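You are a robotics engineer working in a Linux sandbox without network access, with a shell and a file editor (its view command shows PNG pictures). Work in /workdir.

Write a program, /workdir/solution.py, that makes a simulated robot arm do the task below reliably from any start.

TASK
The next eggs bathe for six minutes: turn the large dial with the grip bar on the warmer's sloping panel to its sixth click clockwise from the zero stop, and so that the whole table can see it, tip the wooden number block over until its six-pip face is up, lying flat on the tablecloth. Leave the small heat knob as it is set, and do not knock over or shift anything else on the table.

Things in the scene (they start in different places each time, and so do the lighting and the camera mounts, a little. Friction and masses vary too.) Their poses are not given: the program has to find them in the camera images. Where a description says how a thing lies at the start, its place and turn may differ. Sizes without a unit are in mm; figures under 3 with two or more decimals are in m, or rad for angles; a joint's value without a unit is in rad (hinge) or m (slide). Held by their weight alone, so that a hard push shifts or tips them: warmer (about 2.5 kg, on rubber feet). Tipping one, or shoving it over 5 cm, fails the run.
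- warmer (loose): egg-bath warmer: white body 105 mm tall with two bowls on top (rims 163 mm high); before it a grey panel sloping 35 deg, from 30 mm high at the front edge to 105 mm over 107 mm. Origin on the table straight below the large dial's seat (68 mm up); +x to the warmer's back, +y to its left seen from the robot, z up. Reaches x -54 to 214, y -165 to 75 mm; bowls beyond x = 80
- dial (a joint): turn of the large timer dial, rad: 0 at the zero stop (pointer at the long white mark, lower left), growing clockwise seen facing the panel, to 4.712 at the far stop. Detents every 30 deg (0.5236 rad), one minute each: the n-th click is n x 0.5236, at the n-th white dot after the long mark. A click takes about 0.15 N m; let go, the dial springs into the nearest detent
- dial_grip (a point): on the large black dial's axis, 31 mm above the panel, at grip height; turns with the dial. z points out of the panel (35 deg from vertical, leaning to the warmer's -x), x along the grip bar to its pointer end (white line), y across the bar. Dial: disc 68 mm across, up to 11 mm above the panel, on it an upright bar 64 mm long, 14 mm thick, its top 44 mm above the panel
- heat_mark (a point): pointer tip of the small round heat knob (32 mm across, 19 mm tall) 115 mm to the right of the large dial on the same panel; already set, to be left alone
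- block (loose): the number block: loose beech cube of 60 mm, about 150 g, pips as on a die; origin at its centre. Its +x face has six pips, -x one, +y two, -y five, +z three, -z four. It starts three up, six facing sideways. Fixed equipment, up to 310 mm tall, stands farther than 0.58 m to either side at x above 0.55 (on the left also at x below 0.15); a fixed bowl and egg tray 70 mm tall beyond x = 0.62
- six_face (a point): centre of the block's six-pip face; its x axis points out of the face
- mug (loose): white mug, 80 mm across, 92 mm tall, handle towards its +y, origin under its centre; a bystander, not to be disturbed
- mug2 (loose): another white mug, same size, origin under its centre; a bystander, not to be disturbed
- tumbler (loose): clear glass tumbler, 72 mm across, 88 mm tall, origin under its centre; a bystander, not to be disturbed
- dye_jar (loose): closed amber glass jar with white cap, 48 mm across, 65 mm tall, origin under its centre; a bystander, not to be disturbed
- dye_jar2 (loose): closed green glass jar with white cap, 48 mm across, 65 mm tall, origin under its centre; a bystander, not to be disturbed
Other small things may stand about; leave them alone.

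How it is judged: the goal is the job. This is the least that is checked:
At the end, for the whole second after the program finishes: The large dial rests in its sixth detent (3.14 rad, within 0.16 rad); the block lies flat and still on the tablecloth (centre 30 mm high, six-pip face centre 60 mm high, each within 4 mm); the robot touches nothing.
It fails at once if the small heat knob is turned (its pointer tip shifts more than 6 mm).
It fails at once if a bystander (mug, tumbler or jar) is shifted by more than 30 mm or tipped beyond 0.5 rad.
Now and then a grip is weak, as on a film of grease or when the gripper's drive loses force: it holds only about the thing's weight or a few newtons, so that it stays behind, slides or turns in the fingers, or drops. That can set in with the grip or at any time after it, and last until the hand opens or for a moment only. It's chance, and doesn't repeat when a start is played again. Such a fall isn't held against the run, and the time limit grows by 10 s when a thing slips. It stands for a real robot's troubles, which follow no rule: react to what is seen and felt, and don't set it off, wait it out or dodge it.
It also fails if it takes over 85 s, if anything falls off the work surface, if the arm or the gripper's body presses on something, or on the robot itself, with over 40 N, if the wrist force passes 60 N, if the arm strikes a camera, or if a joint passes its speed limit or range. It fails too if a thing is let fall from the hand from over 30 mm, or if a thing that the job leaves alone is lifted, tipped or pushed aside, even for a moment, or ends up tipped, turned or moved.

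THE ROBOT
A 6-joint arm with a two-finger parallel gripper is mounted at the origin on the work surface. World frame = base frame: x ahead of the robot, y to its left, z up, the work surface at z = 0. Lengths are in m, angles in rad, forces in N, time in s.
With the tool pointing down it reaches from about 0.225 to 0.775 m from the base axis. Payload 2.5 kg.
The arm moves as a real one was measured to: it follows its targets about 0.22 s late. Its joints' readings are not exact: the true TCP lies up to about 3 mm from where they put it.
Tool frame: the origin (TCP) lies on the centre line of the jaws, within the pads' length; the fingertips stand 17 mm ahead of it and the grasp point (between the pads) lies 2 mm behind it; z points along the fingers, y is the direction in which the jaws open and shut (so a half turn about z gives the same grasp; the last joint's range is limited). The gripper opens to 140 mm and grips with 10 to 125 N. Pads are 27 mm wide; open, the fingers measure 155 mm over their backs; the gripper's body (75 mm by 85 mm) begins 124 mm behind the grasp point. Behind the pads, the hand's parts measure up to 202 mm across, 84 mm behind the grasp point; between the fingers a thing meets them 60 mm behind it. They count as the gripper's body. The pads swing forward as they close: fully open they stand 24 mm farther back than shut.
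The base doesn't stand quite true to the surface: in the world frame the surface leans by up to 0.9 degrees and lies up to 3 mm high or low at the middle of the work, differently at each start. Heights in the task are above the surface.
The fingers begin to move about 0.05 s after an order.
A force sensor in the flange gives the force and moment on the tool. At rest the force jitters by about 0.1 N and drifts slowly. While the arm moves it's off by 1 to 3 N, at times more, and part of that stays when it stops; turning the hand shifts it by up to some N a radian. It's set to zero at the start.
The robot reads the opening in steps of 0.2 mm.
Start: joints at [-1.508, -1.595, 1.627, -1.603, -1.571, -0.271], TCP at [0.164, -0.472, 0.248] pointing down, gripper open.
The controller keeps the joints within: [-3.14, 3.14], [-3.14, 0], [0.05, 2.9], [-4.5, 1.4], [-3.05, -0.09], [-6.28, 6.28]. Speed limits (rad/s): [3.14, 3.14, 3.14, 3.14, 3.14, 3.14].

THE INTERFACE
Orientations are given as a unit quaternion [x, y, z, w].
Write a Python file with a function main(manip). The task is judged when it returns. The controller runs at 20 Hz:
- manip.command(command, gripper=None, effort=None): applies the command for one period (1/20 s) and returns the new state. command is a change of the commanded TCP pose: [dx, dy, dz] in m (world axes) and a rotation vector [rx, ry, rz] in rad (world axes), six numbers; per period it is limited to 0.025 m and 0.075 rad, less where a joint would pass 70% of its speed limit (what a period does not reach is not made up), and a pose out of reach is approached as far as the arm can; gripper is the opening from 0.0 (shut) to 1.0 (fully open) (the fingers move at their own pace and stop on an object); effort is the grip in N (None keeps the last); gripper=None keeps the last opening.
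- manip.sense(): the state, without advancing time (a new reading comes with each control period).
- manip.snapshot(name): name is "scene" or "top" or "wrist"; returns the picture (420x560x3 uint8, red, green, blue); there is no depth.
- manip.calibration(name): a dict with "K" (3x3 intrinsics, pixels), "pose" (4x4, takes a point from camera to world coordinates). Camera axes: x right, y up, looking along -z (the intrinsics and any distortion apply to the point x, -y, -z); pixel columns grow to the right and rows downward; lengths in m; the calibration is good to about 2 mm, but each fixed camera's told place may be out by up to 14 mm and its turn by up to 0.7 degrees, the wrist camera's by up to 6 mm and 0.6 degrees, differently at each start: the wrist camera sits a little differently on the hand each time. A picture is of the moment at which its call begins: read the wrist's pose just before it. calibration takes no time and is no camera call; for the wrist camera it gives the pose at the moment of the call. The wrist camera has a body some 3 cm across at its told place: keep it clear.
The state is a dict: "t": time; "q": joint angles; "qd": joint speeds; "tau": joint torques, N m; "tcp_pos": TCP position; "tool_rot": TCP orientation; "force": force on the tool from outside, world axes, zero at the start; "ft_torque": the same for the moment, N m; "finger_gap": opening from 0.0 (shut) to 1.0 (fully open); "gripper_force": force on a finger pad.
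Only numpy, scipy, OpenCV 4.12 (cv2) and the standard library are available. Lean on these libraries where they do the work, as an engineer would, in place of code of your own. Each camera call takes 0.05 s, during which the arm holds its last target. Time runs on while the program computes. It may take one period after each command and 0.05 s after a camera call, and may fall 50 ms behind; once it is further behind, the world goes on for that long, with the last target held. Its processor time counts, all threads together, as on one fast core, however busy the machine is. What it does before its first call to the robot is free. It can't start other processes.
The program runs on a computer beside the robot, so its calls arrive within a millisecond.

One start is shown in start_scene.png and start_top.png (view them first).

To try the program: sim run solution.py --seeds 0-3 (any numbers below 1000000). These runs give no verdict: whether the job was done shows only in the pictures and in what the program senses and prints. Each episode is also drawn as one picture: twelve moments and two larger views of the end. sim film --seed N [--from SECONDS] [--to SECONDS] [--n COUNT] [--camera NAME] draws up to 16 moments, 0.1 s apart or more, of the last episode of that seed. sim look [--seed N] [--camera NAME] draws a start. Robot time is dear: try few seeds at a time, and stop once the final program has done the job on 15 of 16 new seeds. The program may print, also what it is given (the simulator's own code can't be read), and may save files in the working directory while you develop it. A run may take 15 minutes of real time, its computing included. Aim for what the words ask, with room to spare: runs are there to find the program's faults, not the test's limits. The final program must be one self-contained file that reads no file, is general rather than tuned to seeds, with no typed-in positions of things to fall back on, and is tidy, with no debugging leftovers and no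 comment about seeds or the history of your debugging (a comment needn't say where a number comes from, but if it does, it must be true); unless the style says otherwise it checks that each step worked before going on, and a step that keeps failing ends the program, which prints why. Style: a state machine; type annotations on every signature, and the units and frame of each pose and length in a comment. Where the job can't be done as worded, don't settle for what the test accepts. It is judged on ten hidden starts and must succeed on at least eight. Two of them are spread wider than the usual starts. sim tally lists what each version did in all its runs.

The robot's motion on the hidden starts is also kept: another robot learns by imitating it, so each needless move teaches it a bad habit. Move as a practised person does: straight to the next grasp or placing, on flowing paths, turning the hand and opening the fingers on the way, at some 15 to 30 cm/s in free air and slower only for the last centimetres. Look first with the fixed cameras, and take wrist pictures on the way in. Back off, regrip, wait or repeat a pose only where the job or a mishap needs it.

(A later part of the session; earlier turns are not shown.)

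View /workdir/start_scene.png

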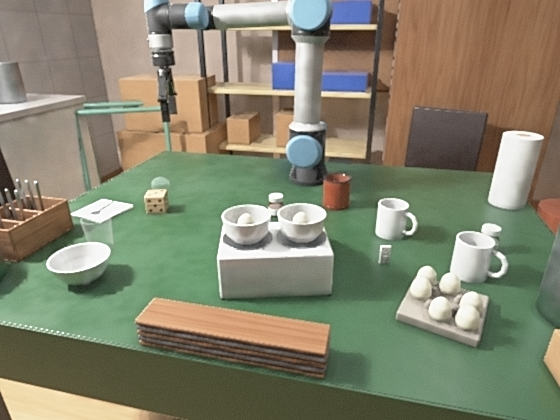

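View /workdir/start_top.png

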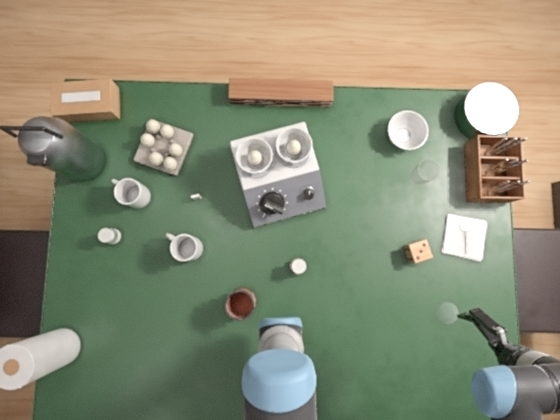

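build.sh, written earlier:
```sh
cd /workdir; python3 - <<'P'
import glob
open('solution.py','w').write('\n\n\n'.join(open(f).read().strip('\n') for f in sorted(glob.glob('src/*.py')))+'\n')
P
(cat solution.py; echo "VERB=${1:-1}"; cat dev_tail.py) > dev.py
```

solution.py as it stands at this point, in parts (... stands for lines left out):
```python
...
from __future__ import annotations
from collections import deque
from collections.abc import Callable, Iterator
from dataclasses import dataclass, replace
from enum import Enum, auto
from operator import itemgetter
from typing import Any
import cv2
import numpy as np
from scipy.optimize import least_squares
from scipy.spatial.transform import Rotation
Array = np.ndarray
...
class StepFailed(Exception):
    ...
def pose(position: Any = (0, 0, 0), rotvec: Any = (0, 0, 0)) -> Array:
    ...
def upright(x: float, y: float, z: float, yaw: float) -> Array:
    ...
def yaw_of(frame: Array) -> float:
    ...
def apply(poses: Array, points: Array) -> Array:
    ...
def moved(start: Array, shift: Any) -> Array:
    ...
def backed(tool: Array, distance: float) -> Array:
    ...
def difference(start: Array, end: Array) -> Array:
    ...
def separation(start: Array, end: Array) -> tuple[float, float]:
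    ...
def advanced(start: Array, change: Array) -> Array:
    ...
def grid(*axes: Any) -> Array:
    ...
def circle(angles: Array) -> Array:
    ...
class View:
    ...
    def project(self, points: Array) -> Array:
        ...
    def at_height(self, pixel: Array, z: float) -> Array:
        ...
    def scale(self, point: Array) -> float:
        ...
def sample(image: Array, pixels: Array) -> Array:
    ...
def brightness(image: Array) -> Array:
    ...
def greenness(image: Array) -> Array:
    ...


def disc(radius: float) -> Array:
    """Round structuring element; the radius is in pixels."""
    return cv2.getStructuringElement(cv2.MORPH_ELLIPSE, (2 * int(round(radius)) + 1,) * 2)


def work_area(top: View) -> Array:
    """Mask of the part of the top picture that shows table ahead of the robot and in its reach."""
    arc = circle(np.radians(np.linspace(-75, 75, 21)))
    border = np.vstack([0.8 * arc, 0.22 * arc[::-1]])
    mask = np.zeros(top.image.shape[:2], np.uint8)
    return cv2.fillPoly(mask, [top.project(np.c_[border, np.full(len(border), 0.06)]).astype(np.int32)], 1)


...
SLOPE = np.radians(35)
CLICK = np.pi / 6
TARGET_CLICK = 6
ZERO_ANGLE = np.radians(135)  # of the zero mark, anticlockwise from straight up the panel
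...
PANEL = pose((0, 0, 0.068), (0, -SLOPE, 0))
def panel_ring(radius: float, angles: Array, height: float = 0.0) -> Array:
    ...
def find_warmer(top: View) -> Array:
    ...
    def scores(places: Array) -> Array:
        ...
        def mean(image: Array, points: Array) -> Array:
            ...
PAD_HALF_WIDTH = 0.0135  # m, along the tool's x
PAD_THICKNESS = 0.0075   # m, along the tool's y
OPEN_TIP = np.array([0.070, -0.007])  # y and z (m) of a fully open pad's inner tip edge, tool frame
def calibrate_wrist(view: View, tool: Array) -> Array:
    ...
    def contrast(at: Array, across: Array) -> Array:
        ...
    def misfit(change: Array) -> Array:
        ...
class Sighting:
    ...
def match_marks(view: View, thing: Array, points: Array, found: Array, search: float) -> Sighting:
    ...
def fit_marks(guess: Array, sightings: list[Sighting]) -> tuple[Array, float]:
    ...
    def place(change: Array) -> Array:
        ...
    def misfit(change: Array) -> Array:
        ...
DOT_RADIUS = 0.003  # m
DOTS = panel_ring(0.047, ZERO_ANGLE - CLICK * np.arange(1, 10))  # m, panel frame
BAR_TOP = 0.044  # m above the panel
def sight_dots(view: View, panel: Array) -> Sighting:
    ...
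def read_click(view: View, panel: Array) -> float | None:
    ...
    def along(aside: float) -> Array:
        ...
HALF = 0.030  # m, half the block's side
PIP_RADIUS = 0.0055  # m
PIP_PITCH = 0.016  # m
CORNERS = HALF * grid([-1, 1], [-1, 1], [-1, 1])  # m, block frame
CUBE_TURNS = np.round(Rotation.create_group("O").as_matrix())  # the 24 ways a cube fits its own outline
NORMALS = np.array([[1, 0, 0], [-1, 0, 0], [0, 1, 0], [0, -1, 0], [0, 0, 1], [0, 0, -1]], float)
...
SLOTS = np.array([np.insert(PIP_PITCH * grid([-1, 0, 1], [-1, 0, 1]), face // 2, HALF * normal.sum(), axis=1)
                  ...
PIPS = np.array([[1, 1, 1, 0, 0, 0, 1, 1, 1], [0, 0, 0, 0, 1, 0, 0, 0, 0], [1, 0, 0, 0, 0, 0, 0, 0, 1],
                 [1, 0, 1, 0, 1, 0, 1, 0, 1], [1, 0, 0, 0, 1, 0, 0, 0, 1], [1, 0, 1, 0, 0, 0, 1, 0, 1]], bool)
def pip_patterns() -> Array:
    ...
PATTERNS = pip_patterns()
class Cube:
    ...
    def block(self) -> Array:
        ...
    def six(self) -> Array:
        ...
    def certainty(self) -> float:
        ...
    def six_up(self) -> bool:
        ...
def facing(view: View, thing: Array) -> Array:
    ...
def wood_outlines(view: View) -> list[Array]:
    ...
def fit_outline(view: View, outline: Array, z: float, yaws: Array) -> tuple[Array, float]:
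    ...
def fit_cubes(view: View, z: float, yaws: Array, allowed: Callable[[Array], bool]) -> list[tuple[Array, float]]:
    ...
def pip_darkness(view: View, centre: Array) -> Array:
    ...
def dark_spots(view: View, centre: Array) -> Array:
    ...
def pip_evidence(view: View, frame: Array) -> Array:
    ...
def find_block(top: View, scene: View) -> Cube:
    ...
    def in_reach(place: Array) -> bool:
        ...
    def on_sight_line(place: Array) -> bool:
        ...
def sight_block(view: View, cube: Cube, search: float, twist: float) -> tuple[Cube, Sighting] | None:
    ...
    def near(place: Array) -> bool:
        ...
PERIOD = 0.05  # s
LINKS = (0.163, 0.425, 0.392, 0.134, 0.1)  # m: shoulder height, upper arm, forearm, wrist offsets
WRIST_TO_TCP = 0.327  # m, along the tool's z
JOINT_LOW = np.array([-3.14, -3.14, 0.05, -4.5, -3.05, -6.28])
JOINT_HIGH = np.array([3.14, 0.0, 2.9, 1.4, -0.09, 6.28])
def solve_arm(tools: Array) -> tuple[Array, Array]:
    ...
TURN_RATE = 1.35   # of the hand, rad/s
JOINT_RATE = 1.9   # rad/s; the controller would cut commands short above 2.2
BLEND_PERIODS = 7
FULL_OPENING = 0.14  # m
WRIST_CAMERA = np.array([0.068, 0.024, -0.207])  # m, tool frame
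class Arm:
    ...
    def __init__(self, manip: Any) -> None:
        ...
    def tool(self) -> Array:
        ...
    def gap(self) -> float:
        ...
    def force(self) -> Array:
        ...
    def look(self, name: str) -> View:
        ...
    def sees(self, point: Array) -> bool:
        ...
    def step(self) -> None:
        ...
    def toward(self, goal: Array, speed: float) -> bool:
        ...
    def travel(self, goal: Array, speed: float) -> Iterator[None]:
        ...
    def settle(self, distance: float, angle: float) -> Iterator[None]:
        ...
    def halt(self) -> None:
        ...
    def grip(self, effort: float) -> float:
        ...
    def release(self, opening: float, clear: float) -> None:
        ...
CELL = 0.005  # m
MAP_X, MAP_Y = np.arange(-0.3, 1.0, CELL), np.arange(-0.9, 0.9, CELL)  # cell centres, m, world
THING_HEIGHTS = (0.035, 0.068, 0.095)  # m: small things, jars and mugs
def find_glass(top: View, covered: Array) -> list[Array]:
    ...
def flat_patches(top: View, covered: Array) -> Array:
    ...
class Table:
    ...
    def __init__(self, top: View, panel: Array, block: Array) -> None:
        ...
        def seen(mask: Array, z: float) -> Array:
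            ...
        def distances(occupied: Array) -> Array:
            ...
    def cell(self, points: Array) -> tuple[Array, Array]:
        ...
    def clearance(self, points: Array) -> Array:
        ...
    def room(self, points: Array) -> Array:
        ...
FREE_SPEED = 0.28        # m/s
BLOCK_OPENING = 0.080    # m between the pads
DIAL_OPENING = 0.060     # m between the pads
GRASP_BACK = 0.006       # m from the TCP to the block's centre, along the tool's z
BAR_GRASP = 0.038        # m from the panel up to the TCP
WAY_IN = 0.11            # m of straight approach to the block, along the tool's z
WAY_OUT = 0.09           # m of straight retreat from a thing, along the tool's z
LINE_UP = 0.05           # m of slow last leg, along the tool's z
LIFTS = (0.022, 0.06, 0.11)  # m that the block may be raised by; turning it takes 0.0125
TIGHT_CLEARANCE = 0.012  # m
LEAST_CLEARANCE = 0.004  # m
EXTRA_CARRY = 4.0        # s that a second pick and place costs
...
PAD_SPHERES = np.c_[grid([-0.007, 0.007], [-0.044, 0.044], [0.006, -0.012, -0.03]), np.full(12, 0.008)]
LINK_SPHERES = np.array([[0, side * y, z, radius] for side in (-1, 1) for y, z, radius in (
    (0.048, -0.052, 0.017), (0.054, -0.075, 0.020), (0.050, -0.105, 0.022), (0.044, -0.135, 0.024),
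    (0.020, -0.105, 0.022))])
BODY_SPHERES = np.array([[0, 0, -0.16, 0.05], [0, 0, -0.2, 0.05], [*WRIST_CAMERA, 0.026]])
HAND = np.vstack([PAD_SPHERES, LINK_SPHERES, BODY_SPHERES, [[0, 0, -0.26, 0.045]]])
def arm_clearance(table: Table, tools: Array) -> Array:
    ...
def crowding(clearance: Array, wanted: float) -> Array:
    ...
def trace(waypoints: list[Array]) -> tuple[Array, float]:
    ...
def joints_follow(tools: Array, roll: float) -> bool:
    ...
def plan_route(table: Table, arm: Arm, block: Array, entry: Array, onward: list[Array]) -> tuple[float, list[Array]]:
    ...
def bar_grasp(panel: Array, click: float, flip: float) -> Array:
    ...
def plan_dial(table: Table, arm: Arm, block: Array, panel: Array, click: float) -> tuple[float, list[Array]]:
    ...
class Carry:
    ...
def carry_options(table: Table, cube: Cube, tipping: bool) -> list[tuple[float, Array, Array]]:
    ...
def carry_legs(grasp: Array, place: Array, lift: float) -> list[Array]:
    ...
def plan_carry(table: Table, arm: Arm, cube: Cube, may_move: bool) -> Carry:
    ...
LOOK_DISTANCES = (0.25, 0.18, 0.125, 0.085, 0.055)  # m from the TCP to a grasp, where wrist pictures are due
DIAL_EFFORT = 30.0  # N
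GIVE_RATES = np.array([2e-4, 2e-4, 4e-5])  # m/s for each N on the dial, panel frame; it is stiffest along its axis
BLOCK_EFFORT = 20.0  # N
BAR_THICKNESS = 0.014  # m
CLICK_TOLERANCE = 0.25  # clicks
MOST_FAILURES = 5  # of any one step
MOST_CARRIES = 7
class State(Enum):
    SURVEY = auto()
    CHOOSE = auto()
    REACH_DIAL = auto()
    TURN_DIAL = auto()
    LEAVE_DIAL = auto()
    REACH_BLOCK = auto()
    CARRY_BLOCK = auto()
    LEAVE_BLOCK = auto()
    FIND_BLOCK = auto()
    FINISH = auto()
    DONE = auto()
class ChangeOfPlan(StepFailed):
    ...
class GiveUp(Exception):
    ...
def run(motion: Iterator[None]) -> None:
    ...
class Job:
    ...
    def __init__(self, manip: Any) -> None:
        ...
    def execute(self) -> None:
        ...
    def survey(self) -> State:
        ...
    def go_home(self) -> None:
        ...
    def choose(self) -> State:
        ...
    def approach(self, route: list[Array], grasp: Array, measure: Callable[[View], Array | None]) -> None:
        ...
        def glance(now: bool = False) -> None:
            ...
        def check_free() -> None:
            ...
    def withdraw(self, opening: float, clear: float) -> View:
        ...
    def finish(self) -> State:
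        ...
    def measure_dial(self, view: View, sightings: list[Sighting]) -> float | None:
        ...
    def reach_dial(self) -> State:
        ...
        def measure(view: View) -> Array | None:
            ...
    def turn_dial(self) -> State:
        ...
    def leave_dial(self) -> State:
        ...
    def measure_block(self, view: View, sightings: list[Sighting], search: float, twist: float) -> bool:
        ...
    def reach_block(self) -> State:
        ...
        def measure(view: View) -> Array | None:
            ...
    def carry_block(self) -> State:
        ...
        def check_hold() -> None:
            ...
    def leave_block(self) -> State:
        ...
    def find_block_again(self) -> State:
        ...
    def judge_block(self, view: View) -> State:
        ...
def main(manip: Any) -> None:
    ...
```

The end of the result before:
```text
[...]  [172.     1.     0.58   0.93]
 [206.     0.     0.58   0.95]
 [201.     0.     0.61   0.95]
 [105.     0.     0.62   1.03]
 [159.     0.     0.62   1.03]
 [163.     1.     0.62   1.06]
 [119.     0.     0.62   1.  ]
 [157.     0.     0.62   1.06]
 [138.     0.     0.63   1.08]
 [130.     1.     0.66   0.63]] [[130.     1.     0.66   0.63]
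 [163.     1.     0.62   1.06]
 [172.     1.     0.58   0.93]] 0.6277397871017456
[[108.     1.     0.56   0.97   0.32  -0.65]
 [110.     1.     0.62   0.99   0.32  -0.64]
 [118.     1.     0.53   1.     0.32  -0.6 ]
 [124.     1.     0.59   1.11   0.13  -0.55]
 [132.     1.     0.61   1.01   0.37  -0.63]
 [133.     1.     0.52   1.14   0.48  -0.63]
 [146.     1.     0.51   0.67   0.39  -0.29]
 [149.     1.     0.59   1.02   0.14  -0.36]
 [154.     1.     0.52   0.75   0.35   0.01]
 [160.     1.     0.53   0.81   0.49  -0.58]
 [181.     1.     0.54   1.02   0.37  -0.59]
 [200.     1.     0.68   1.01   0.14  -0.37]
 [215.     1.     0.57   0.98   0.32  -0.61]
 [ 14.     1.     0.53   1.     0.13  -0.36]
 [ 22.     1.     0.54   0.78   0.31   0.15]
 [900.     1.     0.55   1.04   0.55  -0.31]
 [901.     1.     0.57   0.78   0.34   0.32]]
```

```bash
cd /workdir && grep -n "def find_glass" -A48 src/f_plan.py; cat f.py; sim tally | tail -30
```

```bash
cd /workdir && cat solution.py | sed -n '1,2000p' | wc; cat src/g_task.py
```

```text
8:def find_glass(top: View, covered: Array) -> list[Array]:
9-    """Rim centres (m, world) of the clear things: the two most complete faint rings on open cloth."""
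10-    blue = cv2.GaussianBlur(top.image[..., 2].astype(np.float32), (0, 0), 1.0)
11-    xx, xy, yy = (cv2.Sobel(blue, -1, dx, 2 - dx, scale=-0.25) for dx in (2, 1, 0))
12-    solid = cv2.dilate(cv2.morphologyEx(covered, cv2.MORPH_OPEN, disc(2)), disc(2))
13-    radius = 0.035 * top.scale(np.array([0.5, 0, 0.088]))
14-    ridges = []
15-    for cos, sin in circle(np.arange(24) * np.pi / 12):
16-        across = np.where(solid, 0, cos * cos * xx + 2 * cos * sin * xy + sin * sin * yy).astype(np.float32)
17-        to_centre = np.array([[1, 0, -radius * cos], [0, 1, -radius * sin]])
18-        ridges.append(cv2.warpAffine(across, to_centre, blue.shape[::-1]))
19-    score = np.sort(np.stack(ridges, -1), axis=-1)[..., 3:12].mean(-1)  # by the ring's weaker parts
20-    score[(cv2.dilate(solid, disc(radius - 3)) > 0) | (cv2.dilate(work_area(top), disc(15)) == 0)] = 0
21-    rims = []
22-    for _ in range(2):
23-        _, strength, _, pixel = cv2.minMaxLoc(score)
24-        cv2.circle(score, pixel, int(2 * radius), 0, -1)
25-        if strength > 0.5:
26-            rims.append(top.at_height(np.array(pixel), 0.088))
27-    return rims
28-
29-
30-def flat_patches(top: View, covered: Array) -> Array:
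31-    """Mask of paper and of glare on the cloth: white patches that a square too large for a bowl fits."""
32-    white = cv2.morphologyEx(covered & (top.image[..., 1] > 165), cv2.MORPH_CLOSE, disc(4))
33-    side = 0.112 * top.scale(np.array([0.5, 0, 0]))
34-    size = 2 * int(0.75 * side) + 1
35-    flat = np.zeros_like(white)
36-    for degrees in range(0, 90, 10):
37-        corners = np.rint(cv2.boxPoints(((size // 2, size // 2), (side, side), degrees))).astype(np.int32)
38-        square = cv2.fillConvexPoly(np.zeros((size, size), np.uint8), corners, 1)
39-        flat |= cv2.morphologyEx(white, cv2.MORPH_OPEN, square)
40-    far = np.rint(top.project(np.array([[0.62, 1.0, 0], [0.62, -1.0, 0], [1.2, -1.0, 0], [1.2, 1.0, 0]])))
41-    cv2.fillConvexPoly(flat, far.astype(np.int32), 0)  # where the fixed bowl and the egg tray stand
42-    return cv2.dilate(flat, disc(4))
43-
44-
45-class Table:
46-    """Heights of the things on the table, for keeping the arm clear of them."""
47-
48-    def __init__(self, top: View, panel: Array, block: Array) -> None:
49-        """Map the top picture, given the poses (world) it shows the panel and the block at."""
50-        green = greenness(top.image)
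51-        covered = (green < np.maximum(0.3 * cv2.dilate(green, disc(4)), 0.012)).astype(np.uint8)
52-        glass = find_glass(top, covered)
53-        outline = cv2.convexHull(np.rint(top.project(apply(block, CORNERS))).astype(np.int32))
54-        own = cv2.fillConvexPoly(np.zeros_like(covered), outline, 1)
55-        others = cv2.morphologyEx(covered & (1 - cv2.dilate(own, disc(2))), cv2.MORPH_OPEN, disc(1))
56-        covered = np.where(cv2.dilate(own, disc(5)) > 0, others, covered)
from lib import *
src=open('src/f_plan.py').read();src=src[src.index('def find_glass'):src.index('def flat_patches')]
src=src.replace("rims.append(top.at_height(np.array(pixel), 0.088))","rims.append((top.at_height(np.array(pixel), 0.088),strength,np.median(sample(blue,pixel+.5*radius*circle(np.arange(12)*CLICK)))/np.median(sample(blue,pixel+1.45*radius*circle(np.arange(12)*CLICK)))))");exec(src)
for i,f in enumerate(sorted(glob.glob('data/x_*'))): TOPS[900+i]=VV(pickle.load(open(f,'rb')),'top')
T=[];O=[];nd=0
for k,top in TOPS.items():
    green=greenness(top.image);cov=(green < np.maximum(0.3 * cv2.dilate(green, disc(4)), 0.012)).astype(np.uint8)
    for j,(p,s,r) in enumerate(find_glass(top,cov)):
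        if np.hypot(p[0]-.6,p[1]+.43)<.09: T.append((k,j,s,r))
        elif np.hypot(p[0]-.21,p[1]+.55)<.06: nd+=1
        else: O.append((k,j,s,r,*p[:2]))
np.set_printoptions(precision=2);T=np.array(T);print(nd,len(T),T[np.argsort(T[:,2])[:12]],T[T[:,1]>0],T[:,3].min());print(np.array(O))
versions 1-2: 24 runs
version 3, probe2.py: 1 runs, on seeds 0; peak wrist force 1 N, highest fall 0 mm, largest shift of a thing to be left alone 0 mm
version 4, dev.py: 1 runs, on seeds 0; peak wrist force 16 N, highest fall 0 mm, largest shift of a thing to be left alone 0 mm
version 5, dev.py: 4 runs, on seeds 11-14; peak wrist force 19 N, highest fall 0 mm, largest shift of a thing to be left alone 0 mm
version 6, dev.py: 5 runs, on seeds 22,125,135,177,219; peak wrist force 22 N, highest fall 1 mm, largest shift of a thing to be left alone 0 mm
version 7, dev1.py: 2 runs, on seeds 300-301; peak wrist force 12 N, highest fall 0 mm, largest shift of a thing to be left alone 0 mm
version 8, dev3.py: 1 runs, on seeds 303; peak wrist force 18 N, highest fall 2 mm, largest shift of a thing to be left alone 0 mm
version 9, dev2.py: 1 runs, on seeds 302; peak wrist force 15 N, highest fall 2 mm, largest shift of a thing to be left alone 0 mm
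version 10, dev.py: 4 runs, on seeds 400-403; peak wrist force 17 N, highest fall 1 mm, largest shift of a thing to be left alone 0 mm
version 11, solution.py: 8 runs, on seeds 1000-1007; peak wrist force 21 N, highest fall 0 mm, largest shift of a thing to be left alone 3 mm
version 12, dev1.py: 1 runs, on seeds 1002; peak wrist force 1 N, highest fall 0 mm, largest shift of a thing to be left alone 0 mm
version 13, solution.py as it stands: 17 runs, on seeds 1002,2000-2015; peak wrist force 18 N, highest fall 0 mm, largest shift of a thing to be left alone 1 mm
version 14, probe.py: 4 runs, on seeds 1000,1005,2004,2011; peak wrist force 0 N, highest fall 0 mm, largest shift of a thing to be left alone 0 mm
```

```text
   1376    8380   66858
# ---------------------------------------------------------------- the job

LOOK_DISTANCES = (0.25, 0.18, 0.125, 0.085, 0.055)  # m from the TCP to a grasp, where wrist pictures are due
DIAL_EFFORT = 30.0  # N
GIVE_RATES = np.array([2e-4, 2e-4, 4e-5])  # m/s for each N on the dial, panel frame; it is stiffest along its axis
BLOCK_EFFORT = 20.0  # N
BAR_THICKNESS = 0.014  # m
CLICK_TOLERANCE = 0.25  # clicks
MOST_FAILURES = 5  # of any one step
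MOST_CARRIES = 7


class State(Enum):
    SURVEY = auto()
    CHOOSE = auto()
    REACH_DIAL = auto()
    TURN_DIAL = auto()
    LEAVE_DIAL = auto()
    REACH_BLOCK = auto()
    CARRY_BLOCK = auto()
    LEAVE_BLOCK = auto()
    FIND_BLOCK = auto()
    FINISH = auto()
    DONE = auto()


class ChangeOfPlan(StepFailed):
    """A wrist picture shows that the grasp being approached is not the one needed."""


class GiveUp(Exception):
    """A step keeps failing; the message says why."""


def run(motion: Iterator[None]) -> None:
    """Carry a motion through to its end."""
    for _ in motion:
        pass


class Job:
    """The state machine: each state's method does its step, checks it and returns the next state."""

    panel: Array   # pose of the warmer's panel, world
    click: float   # where the dial is believed to be, in clicks from zero
    flip: float    # which way round the dial's bar is held, 0 or pi
    cube: Cube
    carry: Carry
    expected: Array  # pose, world, the block should have after a carry: as set down, or else as before
    table: Table
    mapped: Array  # the block's centre as the table's map has it, m, world

    def __init__(self, manip: Any) -> None:
        self.arm = Arm(manip)
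        self.dial_set = False
        self.block_moved = False
        self.calibrated = False
        self.carries = 0

    def execute(self) -> None:
        """Run the states, recovering from a failed step until too many have failed."""
        steps: dict[State, tuple[Callable[[], State], State]] = {  # the step, and what follows its failure
            State.SURVEY: (self.survey, State.SURVEY),
            State.CHOOSE: (self.choose, State.CHOOSE),
            State.REACH_DIAL: (self.reach_dial, State.SURVEY),
            State.TURN_DIAL: (self.turn_dial, State.LEAVE_DIAL),
            State.LEAVE_DIAL: (self.leave_dial, State.REACH_DIAL),
            State.REACH_BLOCK: (self.reach_block, State.SURVEY),
            State.CARRY_BLOCK: (self.carry_block, State.LEAVE_BLOCK),
            State.LEAVE_BLOCK: (self.leave_block, State.FIND_BLOCK),
            State.FIND_BLOCK: (self.find_block_again, State.SURVEY),
            State.FINISH: (self.finish, State.DONE),
        }
        state, failures = State.SURVEY, dict.fromkeys(State, 0)
        while state is not State.DONE:
            step, recovery = steps[state]
            try:
                state = step()
            except StepFailed as error:
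                failures[state] += 1
                print(f"{state.name}: {error}")
                if failures[state] >= MOST_FAILURES:
                    raise GiveUp(f"{state.name} failed {MOST_FAILURES} times, last because {error}") from error
                state = State.CHOOSE if isinstance(error, ChangeOfPlan) else recovery

    # ---- looking and choosing

    def survey(self) -> State:
        """Find everything with the fixed cameras, with the arm at home and out of their way."""
        arm = self.arm
        if not np.allclose(arm.lead, arm.home):
            self.go_home()
        top, scene = arm.look("top"), arm.look("scene")
        if not self.calibrated:
            arm.wrist_error, self.calibrated = calibrate_wrist(arm.look("wrist"), arm.tool), True
        self.panel = find_warmer(top)
        self.click = read_click(top, self.panel) or 0.0
        self.cube = find_block(top, scene)
        self.table = Table(top, self.panel, self.cube.frame)
        self.mapped, self.block_moved = self.cube.frame[:3, 3], False
        return State.CHOOSE

    def go_home(self) -> None:
        """Return to the start pose."""
        arm = self.arm
        cost, route = plan_route(self.table, arm, self.cube.frame[:3, 3], arm.home, [])
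        if cost == np.inf:
            raise StepFailed("there is no clear path back to the start pose")
        for waypoint in route:
            run(arm.travel(waypoint, FREE_SPEED))
        run(arm.settle(0.005, 0.02))

    def choose(self) -> State:
        """Go to the nearer of the jobs that are left."""
        jobs = [(np.linalg.norm(thing[:3, 3] - self.arm.lead[:3, 3]), state) for done, thing, state in (
            (self.dial_set, self.panel, State.REACH_DIAL), (self.cube.six_up, self.cube.frame, State.REACH_BLOCK))
            if not done]
        return min(jobs, key=itemgetter(0))[1] if jobs else State.FINISH

    # ---- moves shared by both jobs

    def approach(self, route: list[Array], grasp: Array, measure: Callable[[View], Array | None]) -> None:
        """Follow a route and come in to a grasp (tool poses, world), correcting the grasp by what
        measure() makes of wrist pictures taken on the way."""
        arm = self.arm
        arm.free = True
        due, fixes = deque(LOOK_DISTANCES), 0

        def glance(now: bool = False) -> None:
            nonlocal grasp, fixes
            distance, angle = separation(arm.tool, grasp)
            if now or (due and distance < due[0] and angle < 0.8 and arm.sees(grasp[:3, 3])):
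                while due and distance < due[0] + 0.01:
                    due.popleft()
                corrected = measure(arm.look("wrist"))
                if corrected is not None:
                    grasp, fixes = corrected, fixes + 1

        entry = np.linalg.inv(grasp) @ route[-1]
        for via in route[:-1]:
            for _ in arm.travel(via, FREE_SPEED):
                glance()
        for offset, speed in ((entry, FREE_SPEED), (pose((0, 0, -LINE_UP)), 0.16)):
            while not arm.toward(grasp @ offset, speed):
                glance()
        for period in range(20):  # go no closer without a fix
            if fixes:
                break
            arm.step()
            glance(now=period in (12, 16))
        else:
            run(arm.travel(grasp @ entry, FREE_SPEED))
            raise StepFailed("the wrist camera does not show the thing to grasp")
        while separation(arm.lead, grasp)[1] > 0.1:
            arm.toward(backed(grasp, LINE_UP), 0.16)

        rest = arm.force

        def check_free() -> None:
            if np.linalg.norm(arm.force - rest) > 12:
                arm.halt()
                run(arm.travel(backed(arm.lead, LINE_UP), 0.16))
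                raise StepFailed("the fingers ran into something")

        while not arm.toward(grasp, 0.08):
            check_free()
            glance()
        for _ in arm.settle(0.002, 0.015):
            check_free()

    def withdraw(self, opening: float, clear: float) -> View:
        """Open the fingers to an opening (m), draw back once they are clear (m) apart, and take a
        wrist picture on the way."""
        arm = self.arm
        arm.release(opening, clear)
        run(arm.travel(backed(arm.lead, WAY_OUT), 0.18))
        run(arm.settle(WAY_OUT - 0.04, np.pi))
        return arm.look("wrist")

    def finish(self) -> State:
        """Let the hand come to rest, clear of everything."""
        run(self.arm.settle(0.005, 0.05))
        print("Done: the dial is at its sixth click and the block lies six up")
        return State.DONE

    # ---- the dial

    def measure_dial(self, view: View, sightings: list[Sighting]) -> float | None:
        """Update the panel's pose from a wrist picture and return the dial's click; None if unclear."""
        sighting = sight_dots(view, self.panel)
        if len(sighting.points) < 5:
            return None
        panel, misfit = fit_marks(self.panel, sightings[-2:] + [sighting])
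        click = read_click(view, panel)
        if misfit > 0.8 or click is None:
            return None
        sightings.append(sighting)
        self.panel = panel
        return click

    def reach_dial(self) -> State:
        """Bring the open fingers astride the dial's bar."""
        self.flip, route = plan_dial(self.table, self.arm, self.cube.frame[:3, 3], self.panel, self.click)
        sightings: list[Sighting] = []
        readings = [self.click]

        def measure(view: View) -> Array | None:
            click = self.measure_dial(view, sightings)
            if click is None:
                return None
            confirmed = min(abs(click - self.click), abs(click - readings[-1])) < 0.5
            readings.append(click)
            if not confirmed:
                return None
            self.click = click
            if abs(click - TARGET_CLICK) < CLICK_TOLERANCE:
                self.dial_set = True
                raise ChangeOfPlan("the dial is at its target already")
            return bar_grasp(self.panel, click, self.flip)

        self.arm.opening = DIAL_OPENING
        self.approach(route, bar_grasp(self.panel, self.click, self.flip), measure)
        return State.TURN_DIAL

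    def turn_dial(self) -> State:
        """Grip the bar and turn it to the target, giving way to force so that the warmer stays put."""
        arm = self.arm
        rest = arm.force
        held = arm.grip(DIAL_EFFORT)
        if abs(held - BAR_THICKNESS) > 0.005:
            raise StepFailed(f"the fingers closed to {1000 * held:.0f} mm, not on the bar")
        give = np.zeros(3)  # m, panel frame
        periods = int(np.ceil(abs(TARGET_CLICK - self.click) * CLICK / (1.25 * PERIOD)))
        clicks = np.linspace(self.click, TARGET_CLICK, periods + 1)
        for click in np.r_[clicks[1:], np.full(40, TARGET_CLICK)]:
            push = (arm.force - rest) @ self.panel[:3, :3]
            if abs(arm.gap - held) > 0.005:
                arm.halt()
                raise StepFailed("the bar slipped in the fingers")
            if np.linalg.norm(push) > 35:
                arm.halt()
                raise StepFailed("the dial resists")
            give += PERIOD * GIVE_RATES * (push - np.clip(push, -2.5, 2.5))
            arm.toward(bar_grasp(self.panel @ pose(give), click, self.flip), 0.1)
            if click == TARGET_CLICK and separation(arm.tool, arm.lead)[1] < 0.03:
                self.click = TARGET_CLICK
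                return State.LEAVE_DIAL
        raise StepFailed("the hand did not complete the turn")

    def leave_dial(self) -> State:
        """Let go of the bar and read the dial."""
        click = self.measure_dial(self.withdraw(DIAL_OPENING, 0.045), [])
        if click is None:
            run(self.arm.settle(0.005, 0.05))
            click = self.measure_dial(self.arm.look("wrist"), [])
        if click is None:
            raise StepFailed("the dial can't be read")
        self.click = click
        if abs(click - TARGET_CLICK) > CLICK_TOLERANCE:
            raise StepFailed(f"the dial stands at click {click:.1f}")
        self.dial_set = True
        return State.CHOOSE

    # ---- the block

    def measure_block(self, view: View, sightings: list[Sighting], search: float, twist: float) -> bool:
        """Update the cube from a wrist picture, looking within search (m) and twist (rad) of where
        it is expected; False if the picture doesn't show it lying flat."""
        result = sight_block(view, self.cube, search, twist)
        if result is None or len(result[1].points) < 3:
            return False
        seen, sighting = result
        turn = np.linalg.inv(seen.frame) @ seen.block
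        sighting.points = apply(turn, sighting.points)
        frame, misfit = fit_marks(seen.frame, sightings[-2:] + [sighting])
        if misfit > 0.8 or abs(frame[2, 3] - HALF) > 0.02:
            return False
        sightings.append(sighting)
        self.cube = Cube(frame, seen.evidence)
        if not self.block_moved:
            self.table.shift = frame[:3, 3] - self.mapped
        return True

    def reach_block(self) -> State:
        """Bring the open fingers astride the block, leaning so that the hand can tip it."""
        if self.cube.six[2] > 0.5:
            raise StepFailed("it is unclear whether the six is up")
        self.carry = carry = plan_carry(self.table, self.arm, self.cube, may_move=self.carries < 2)
        six = self.cube.six
        sightings: list[Sighting] = []

        def measure(view: View) -> Array | None:
            if not self.measure_block(view, sightings, 0.05, 0.2):
                return None
            if self.cube.six @ six < 0.5 and self.cube.certainty > 0.3:
                raise ChangeOfPlan("the six is on another face than it seemed from afar")
            grasp = self.cube.frame @ np.linalg.inv(carry.cube) @ carry.grasp
            if arm_clearance(self.table, grasp[None])[0] < LEAST_CLEARANCE:
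                raise ChangeOfPlan("the grasp is tighter than it seemed from afar")
            return grasp

        self.arm.opening = BLOCK_OPENING
        self.approach(carry.route, carry.grasp, measure)
        return State.CARRY_BLOCK

    def carry_block(self) -> State:
        """Grip the block, raise it a little, turn it and set it down by feel."""
        arm, carry = self.arm, self.carry
        grasp = arm.lead
        place = moved(carry.place, (self.cube.frame - carry.cube)[:3, 3])
        self.block_moved, self.expected = True, self.cube.block
        rest = arm.force
        held = arm.grip(BLOCK_EFFORT)
        if abs(held - 2 * HALF) > 0.006:
            raise StepFailed(f"the fingers closed to {1000 * held:.0f} mm, not on the block's sides")

        def check_hold() -> None:
            if arm.gap < held - 0.006:
                arm.halt()
                raise StepFailed("the block slipped out of the fingers")
            low = arm.free and arm.tool[2, 3] < grasp[2, 3] + 0.03  # where a slid block would touch the cloth
            if np.linalg.norm(arm.force - rest) > (8 if low else 20):
                arm.halt()
                raise StepFailed("the block met something before it was down")

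        _, raised, over, _ = carry_legs(grasp, place, carry.lift)
        for goal, speed in ((raised, 0.12), (over, 0.2), (moved(place, (0, 0, 0.005)), 0.07)):
            for _ in arm.travel(goal, speed):
                arm.free = arm.tool[2, 3] > grasp[2, 3] + 0.008
                check_hold()
        arm.free, hanging = False, arm.force[2]
        for _ in arm.travel(moved(place, (0, 0, -0.015)), 0.012):
            if arm.force[2] - hanging > 5:
                arm.halt()
                self.expected = arm.tool @ np.linalg.inv(grasp) @ self.cube.block
                return State.LEAVE_BLOCK
            check_hold()
        raise StepFailed("the block did not meet the table")

    def leave_block(self) -> State:
        """Let go of the block and see how it lies."""
        self.carries += 1
        between = (self.arm.tool @ pose((0, 0, GRASP_BACK)))[:2, 3]
        jaws = self.arm.tool[:3, 1]
        frame = upright(*between, self.cube.frame[2, 3], np.arctan2(jaws[1], jaws[0]))
        self.cube = Cube(frame, np.zeros(len(CUBE_TURNS)))
        likeness = (frame[:3, :3] @ CUBE_TURNS * self.expected[:3, :3]).sum((1, 2))
        self.cube.evidence[likeness.argmax()] = 0.25  # decides only what the picture leaves open
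        return self.judge_block(self.withdraw(BLOCK_OPENING, BLOCK_OPENING - 0.008))

    def find_block_again(self) -> State:
        """Look for the block from farther up."""
        arm = self.arm
        run(arm.travel(moved(backed(arm.lead, 0.02), (0, 0, 0.03)), 0.18))
        run(arm.settle(0.01, 0.05))
        return self.judge_block(arm.look("wrist"))

    def judge_block(self, view: View) -> State:
        """Find the block afresh in a wrist picture, and go for it again unless it lies six up."""
        if not self.measure_block(view, [], 0.15, np.pi / 4):
            raise StepFailed("the wrist camera does not show the block lying flat")
        if self.cube.six_up:
            return State.CHOOSE
        if self.carries >= MOST_CARRIES:
            raise GiveUp(f"the six is not up after {self.carries} tries")
        return State.REACH_BLOCK


def main(manip: Any) -> None:
    """Do the job."""
    try:
        Job(manip).execute()
    except GiveUp as reason:
        print(f"Giving up: {reason}")
```

```bash
cd /workdir && cat > p.py <<'E'
import cv2,numpy as np,glob
outs=[]
for f in sorted(glob.glob('looks/pair*.png')):
    im=cv2.imread(f);a,b=im[:,:600],im[:,600:]
    d=cv2.absdiff(a,b).max(2)
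    o=(a*0.5).astype(np.uint8);o[...,2]=np.clip(o[...,2]+d.astype(int)*5,0,255)
    cv2.putText(o,f[10:14],(5,20),0,.7,(255,255,255),2);outs.append(o)
outs.append(outs[0]*0);outs.append(outs[-1])
cv2.imwrite('looks/pd.png',np.vstack([np.hstack(outs[i:i+3]) for i in (0,3,6)]))
E
python3 p.py; sed -n 45,130p src/f_plan.py
```

View /workdir/looks/pd.png

```text
class Table:
    """Heights of the things on the table, for keeping the arm clear of them."""

    def __init__(self, top: View, panel: Array, block: Array) -> None:
        """Map the top picture, given the poses (world) it shows the panel and the block at."""
        green = greenness(top.image)
        covered = (green < np.maximum(0.3 * cv2.dilate(green, disc(4)), 0.012)).astype(np.uint8)
        glass = find_glass(top, covered)
        outline = cv2.convexHull(np.rint(top.project(apply(block, CORNERS))).astype(np.int32))
        own = cv2.fillConvexPoly(np.zeros_like(covered), outline, 1)
        others = cv2.morphologyEx(covered & (1 - cv2.dilate(own, disc(2))), cv2.MORPH_OPEN, disc(1))
        covered = np.where(cv2.dilate(own, disc(5)) > 0, others, covered)
        standing = covered & (1 - flat_patches(top, covered))

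        cells = grid(MAP_X, MAP_Y, [0]).reshape(len(MAP_X), len(MAP_Y), 3)

        def seen(mask: Array, z: float) -> Array:
            """The cells that lie in a mask of the picture at a height z (m)."""
            return (sample(mask.astype(np.float32), top.project(cells + (0, 0, z))) > 0.5).astype(np.uint8)

        base = cv2.dilate(seen(standing, 0.0) | seen(standing, 0.02), disc(1))
        heights = np.zeros(cells.shape[:2])
        for height in THING_HEIGHTS:
            heights[(base & seen(standing, height - 0.008)) > 0] = height
        for rim in glass:
            heights[np.linalg.norm(cells[..., :2] - rim[:2], axis=-1) < 0.04] = THING_HEIGHTS[-1]

        x, y = cells[..., 0], cells[..., 1]
        back, left, _ = np.moveaxis(apply(PANEL @ np.linalg.inv(panel), cells), -1, 0)
        warmer = (back > -0.056) & (back < 0.216) & (left > -0.167) & (left < 0.077)
        heights[warmer] = np.where(back > 0.078, 0.165, 0.115)[warmer]
        heights[((np.abs(y) > 0.58) & (x > 0.55)) | ((y > 0.58) & (x < 0.15))] = 0.31

        def distances(occupied: Array) -> Array:
            return CELL * (cv2.distanceTransform((~occupied).astype(np.uint8), cv2.DIST_L2, 5) - 0.5)

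        self.levels = np.unique(heights)[1:]
        self.distance = np.stack([distances(heights >= level) for level in self.levels], -1)
        self.open_cloth = distances((heights > 0) | (seen(covered, 0.0) > 0))
        self.shift = np.zeros(3)  # true place of a thing less its mapped place, m, world

    def cell(self, points: Array) -> tuple[Array, Array]:
        """Map indices of world points (m)."""
        index = np.rint((np.nan_to_num(points - self.shift)[..., :2] - (MAP_X[0], MAP_Y[0])) / CELL).astype(int)
        return np.clip(index[..., 0], 0, len(MAP_X) - 1), np.clip(index[..., 1], 0, len(MAP_Y) - 1)

    def clearance(self, points: Array) -> Array:
        """Distance (m) from world points (m) to the nearest standing thing."""
        above = np.maximum(points[..., 2:] - self.shift[2] - self.levels, 0)
        return np.hypot(np.maximum(self.distance[self.cell(points)], 0), above).min(-1)

    def room(self, points: Array) -> Array:
        """Radius (m) of the bare cloth around world points (m)."""
        return self.open_cloth[self.cell(points)]


# ---------------------------------------------------------------- planning

FREE_SPEED = 0.28        # m/s
BLOCK_OPENING = 0.080    # m between the pads
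DIAL_OPENING = 0.060     # m between the pads
GRASP_BACK = 0.006       # m from the TCP to the block's centre, along the tool's z
BAR_GRASP = 0.038        # m from the panel up to the TCP
WAY_IN = 0.11            # m of straight approach to the block, along the tool's z
WAY_OUT = 0.09           # m of straight retreat from a thing, along the tool's z
LINE_UP = 0.05           # m of slow last leg, along the tool's z
LIFTS = (0.022, 0.06, 0.11)  # m that the block may be raised by; turning it takes 0.0125
TIGHT_CLEARANCE = 0.012  # m
LEAST_CLEARANCE = 0.004  # m
EXTRA_CARRY = 4.0        # s that a second pick and place costs

# Spheres (x, y, z, radius; m, tool frame) that enclose the hand at BLOCK_OPENING.
PAD_SPHERES = np.c_[grid([-0.007, 0.007], [-0.044, 0.044], [0.006, -0.012, -0.03]), np.full(12, 0.008)]
LINK_SPHERES = np.array([[0, side * y, z, radius] for side in (-1, 1) for y, z, radius in (
    (0.048, -0.052, 0.017), (0.054, -0.075, 0.020), (0.050, -0.105, 0.022), (0.044, -0.135, 0.024),
    (0.020, -0.105, 0.022))])
BODY_SPHERES = np.array([[0, 0, -0.16, 0.05], [0, 0, -0.2, 0.05], [*WRIST_CAMERA, 0.026]])
HAND = np.vstack([PAD_SPHERES, LINK_SPHERES, BODY_SPHERES, [[0, 0, -0.26, 0.045]]])


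def arm_clearance(table: Table, tools: Array) -> Array:
    """For each tool pose (world), the least distance (m) from the robot to a thing, the table or itself;
    -1 where a joint other than the last would leave its range."""
    joints, line = solve_arm(tools)
    shoulder, knee, forearm_end, corner, wrist = line.transpose(1, 0, 2)
    hand = apply(tools, HAND[:, :3])
```

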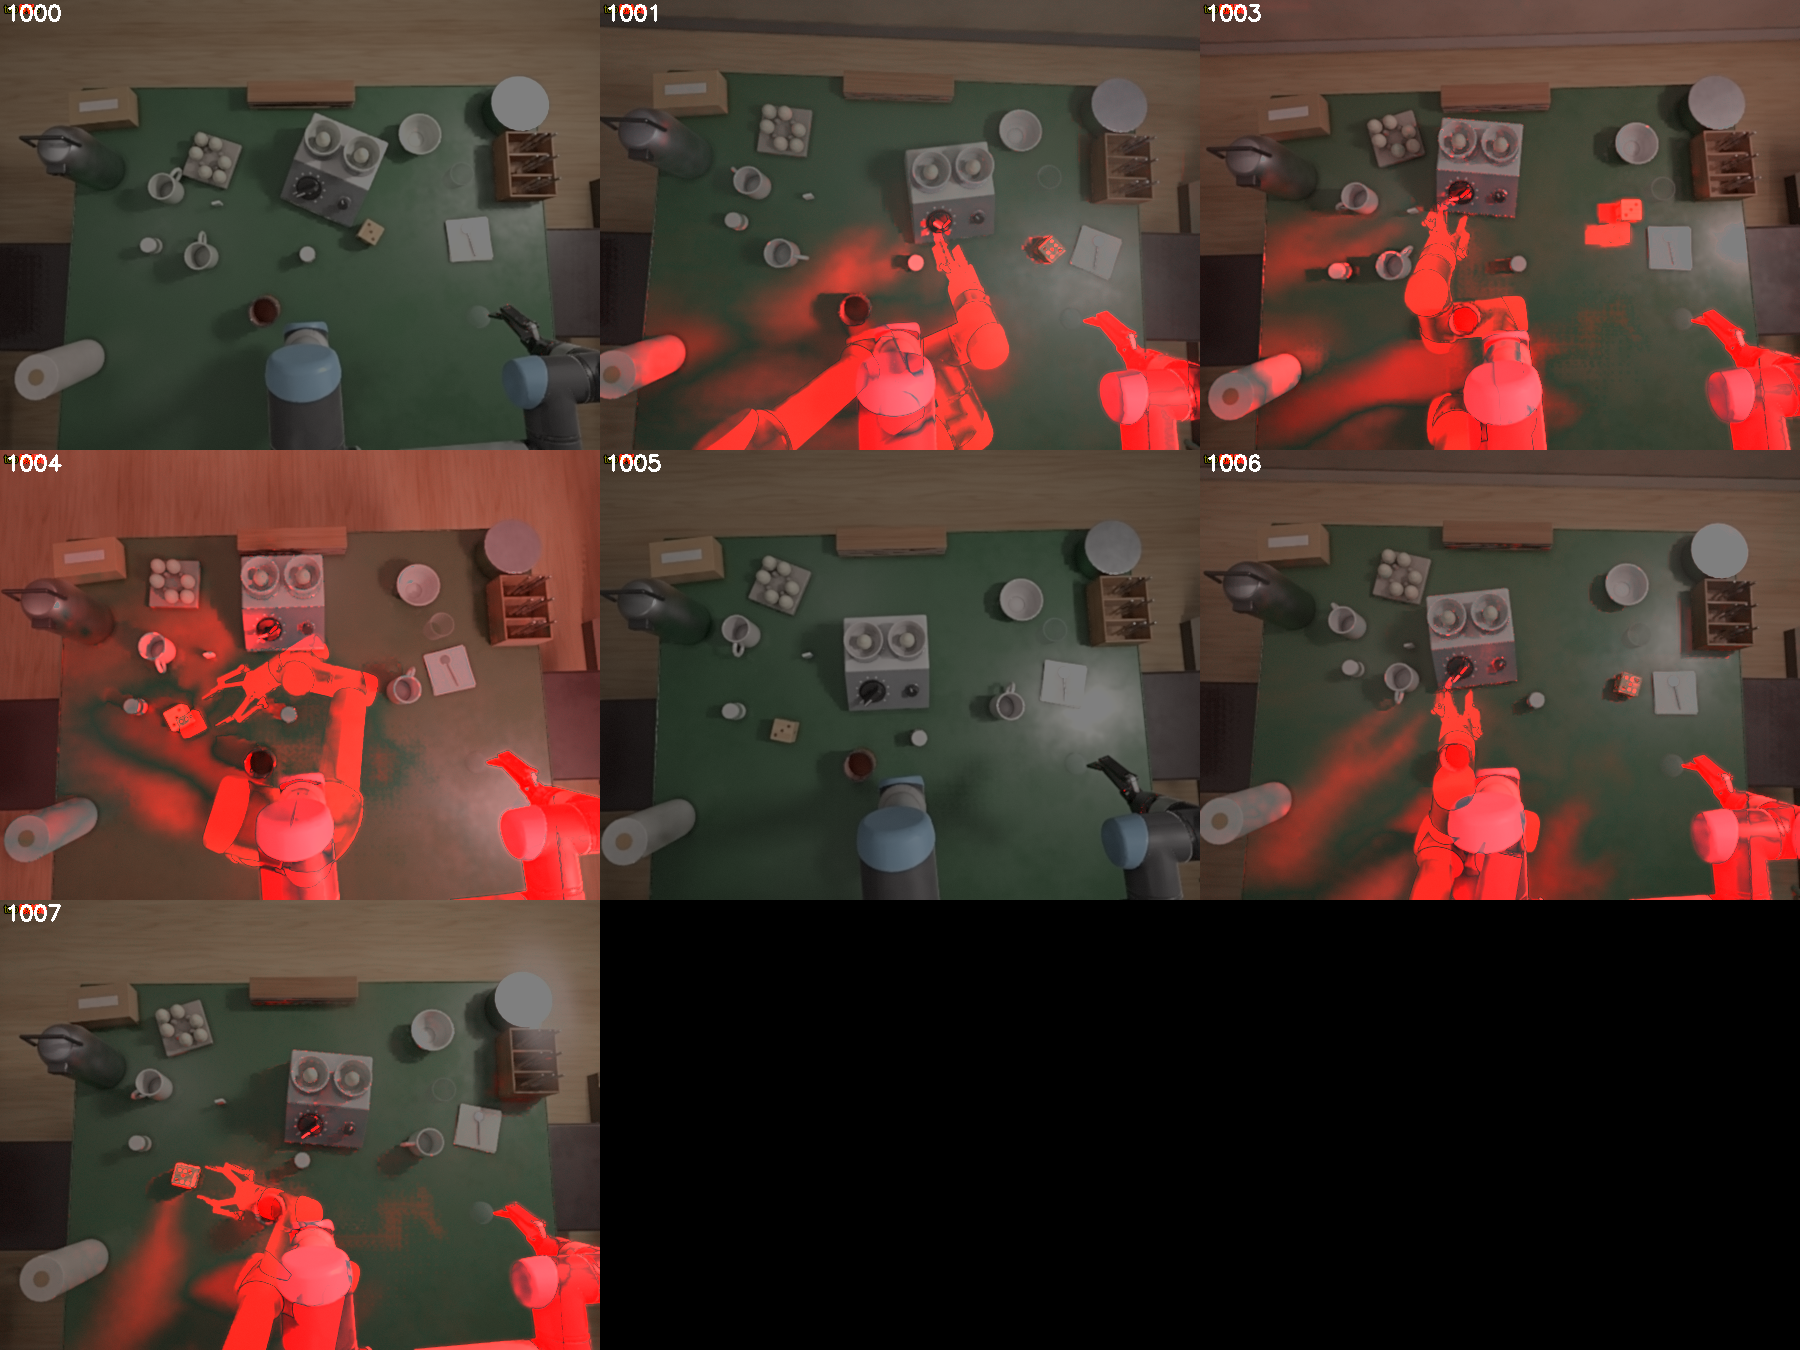

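```bash
cd /workdir && python3 - <<'E'
p='src/f_plan.py';s=open(p).read()
s=s.replace('''    for _ in range(2):
        _, strength, _, pixel = cv2.minMaxLoc(score)
        cv2.circle(score, pixel, int(2 * radius), 0, -1)
        if strength > 0.5:
''','''    for least in (0.5, 0.72):
        _, strength, _, pixel = cv2.minMaxLoc(score)
        cv2.circle(score, pixel, int(2 * radius), 0, -1)
        if strength > least:
''')
open(p,'w').write(s)
E
python3 f.py; grep -n "def work_area" -A12 src/*.py
```

```text
2 145 [[128.     0.     0.5    0.99]
 [120.     0.     0.52   1.05]
 [206.     0.     0.58   0.95]
 [201.     0.     0.61   0.95]
 [105.     0.     0.62   1.03]
 [159.     0.     0.62   1.03]
 [119.     0.     0.62   1.  ]
 [157.     0.     0.62   1.06]
 [138.     0.     0.63   1.08]
 [ 17.     0.     0.68   0.96]
 [183.     0.     0.72   1.05]
 [122.     0.     0.75   1.02]] [] 0.9501528739929199
[]
src/a_head.py:140:def work_area(top: View) -> Array:
src/a_head.py-141-    """Mask of the part of the top picture that shows table ahead of the robot and in its reach."""
src/a_head.py-142-    arc = circle(np.radians(np.linspace(-75, 75, 21)))
src/a_head.py-143-    border = np.vstack([0.8 * arc, 0.22 * arc[::-1]])
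src/a_head.py-144-    mask = np.zeros(top.image.shape[:2], np.uint8)
src/a_head.py-145-    return cv2.fillPoly(mask, [top.project(np.c_[border, np.full(len(border), 0.06)]).astype(np.int32)], 1)
src/a_head.py-146-
```

```bash
cd /workdir && python3 - <<'E'
p='src/f_plan.py';s=open(p).read()
s=s.replace('''    rims = []
    for least in (0.5, 0.72):
''','''    rims, least = [], max(0.5, 0.7 * score.max())  # shadows make weak rings too
    for _ in range(2):
''')
s=s.replace("the two most complete faint rings on open cloth","the most complete faint rings on open cloth, two at most")
open(p,'w').write(s)
E
python3 f.py; python3 c.py > c.out; grep -c FAIL c.out; grep -c THEN c.out; sh build.sh 0; awk 'length>120' solution.py
```

```text
1 145 [[128.     0.     0.5    0.99]
 [120.     0.     0.52   1.05]
 [206.     0.     0.58   0.95]
 [201.     0.     0.61   0.95]
 [105.     0.     0.62   1.03]
 [159.     0.     0.62   1.03]
 [119.     0.     0.62   1.  ]
 [157.     0.     0.62   1.06]
 [138.     0.     0.63   1.08]
 [ 17.     0.     0.68   0.96]
 [183.     0.     0.72   1.05]
 [122.     0.     0.75   1.02]] [] 0.9501528739929199
[[110.     1.     0.62   0.99   0.32  -0.64]]
0
17
```

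```bash
cd /workdir && sed -e 's/exec(src)/src=src.replace("0.7 * score.max()","0");exec(src)/' f.py > f2.py && cat >> f2.py <<'E'
for k,top in TOPS.items():
    green=greenness(top.image);cov=(green < np.maximum(0.3 * cv2.dilate(green, disc(4)), 0.012)).astype(np.uint8)
    r=find_glass(top,cov)
    if len(r)>1: print(k,[(np.round(p[:2],2),round(s,2),round(np.degrees(np.arctan2(p[1],p[0])))) for p,s,_ in r])
E
python3 f2.py | grep '^[0-9]* \[('
```

```text
108 [(array([ 0.59, -0.47]), 2.35, -38), (array([ 0.32, -0.65]), 0.56, -64)]
110 [(array([ 0.55, -0.4 ]), 0.8, -36), (array([ 0.32, -0.64]), 0.62, -63)]
113 [(array([ 0.62, -0.45]), 1.65, -36), (array([ 0.22, -0.55]), 0.79, -68)]
118 [(array([ 0.62, -0.44]), 2.26, -35), (array([ 0.32, -0.6 ]), 0.53, -62)]
124 [(array([ 0.62, -0.42]), 3.79, -34), (array([ 0.13, -0.55]), 0.59, -77)]
125 [(array([ 0.59, -0.41]), 2.38, -35), (array([ 0.22, -0.56]), 0.87, -68)]
130 [(array([ 0.57, -0.4 ]), 1.58, -35), (array([ 0.58, -0.49]), 0.66, -40)]
132 [(array([ 0.56, -0.42]), 1.85, -37), (array([ 0.37, -0.63]), 0.61, -59)]
133 [(array([ 0.57, -0.42]), 1.52, -36), (array([ 0.48, -0.63]), 0.52, -53)]
146 [(array([ 0.58, -0.41]), 1.86, -35), (array([ 0.39, -0.29]), 0.51, -36)]
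149 [(array([ 0.66, -0.44]), 3.21, -34), (array([ 0.14, -0.36]), 0.59, -69)]
153 [(array([ 0.62, -0.44]), 0.76, -35), (array([ 0.18, -0.51]), 0.67, -71)]
154 [(array([ 0.63, -0.43]), 1.57, -35), (array([0.35, 0.01]), 0.52, 1)]
158 [(array([ 0.61, -0.41]), 2.6, -34), (array([ 0.18, -0.52]), 0.71, -71)]
160 [(array([ 0.61, -0.47]), 2.19, -37), (array([ 0.49, -0.58]), 0.53, -50)]
163 [(array([ 0.64, -0.42]), 1.04, -33), (array([ 0.54, -0.44]), 0.62, -39)]
172 [(array([ 0.58, -0.46]), 1.88, -39), (array([ 0.57, -0.37]), 0.58, -33)]
173 [(array([ 0.55, -0.43]), 1.1, -38), (array([ 0.21, -0.56]), 0.65, -69)]
181 [(array([ 0.54, -0.46]), 1.51, -41), (array([ 0.37, -0.59]), 0.54, -58)]
199 [(array([ 0.57, -0.38]), 2.72, -34), (array([ 0.22, -0.53]), 0.53, -67)]
200 [(array([ 0.6 , -0.45]), 1.42, -37), (array([ 0.14, -0.37]), 0.68, -70)]
215 [(array([ 0.6 , -0.37]), 0.96, -32), (array([ 0.32, -0.61]), 0.57, -63)]
13 [(array([ 0.59, -0.38]), 3.28, -33), (array([ 0.22, -0.56]), 0.55, -69)]
14 [(array([ 0.61, -0.37]), 4.22, -31), (array([ 0.13, -0.36]), 0.53, -70)]
15 [(array([ 0.59, -0.42]), 3.81, -36), (array([ 0.22, -0.57]), 0.55, -69)]
18 [(array([ 0.61, -0.41]), 4.86, -34), (array([ 0.2 , -0.52]), 0.6, -69)]
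22 [(array([ 0.56, -0.45]), 2.53, -39), (array([0.31, 0.15]), 0.54, 26)]
900 [(array([ 0.61, -0.39]), 1.09, -32), (array([ 0.55, -0.31]), 0.55, -30)]
901 [(array([ 0.63, -0.49]), 1.56, -38), (array([0.34, 0.32]), 0.57, 43)]
```

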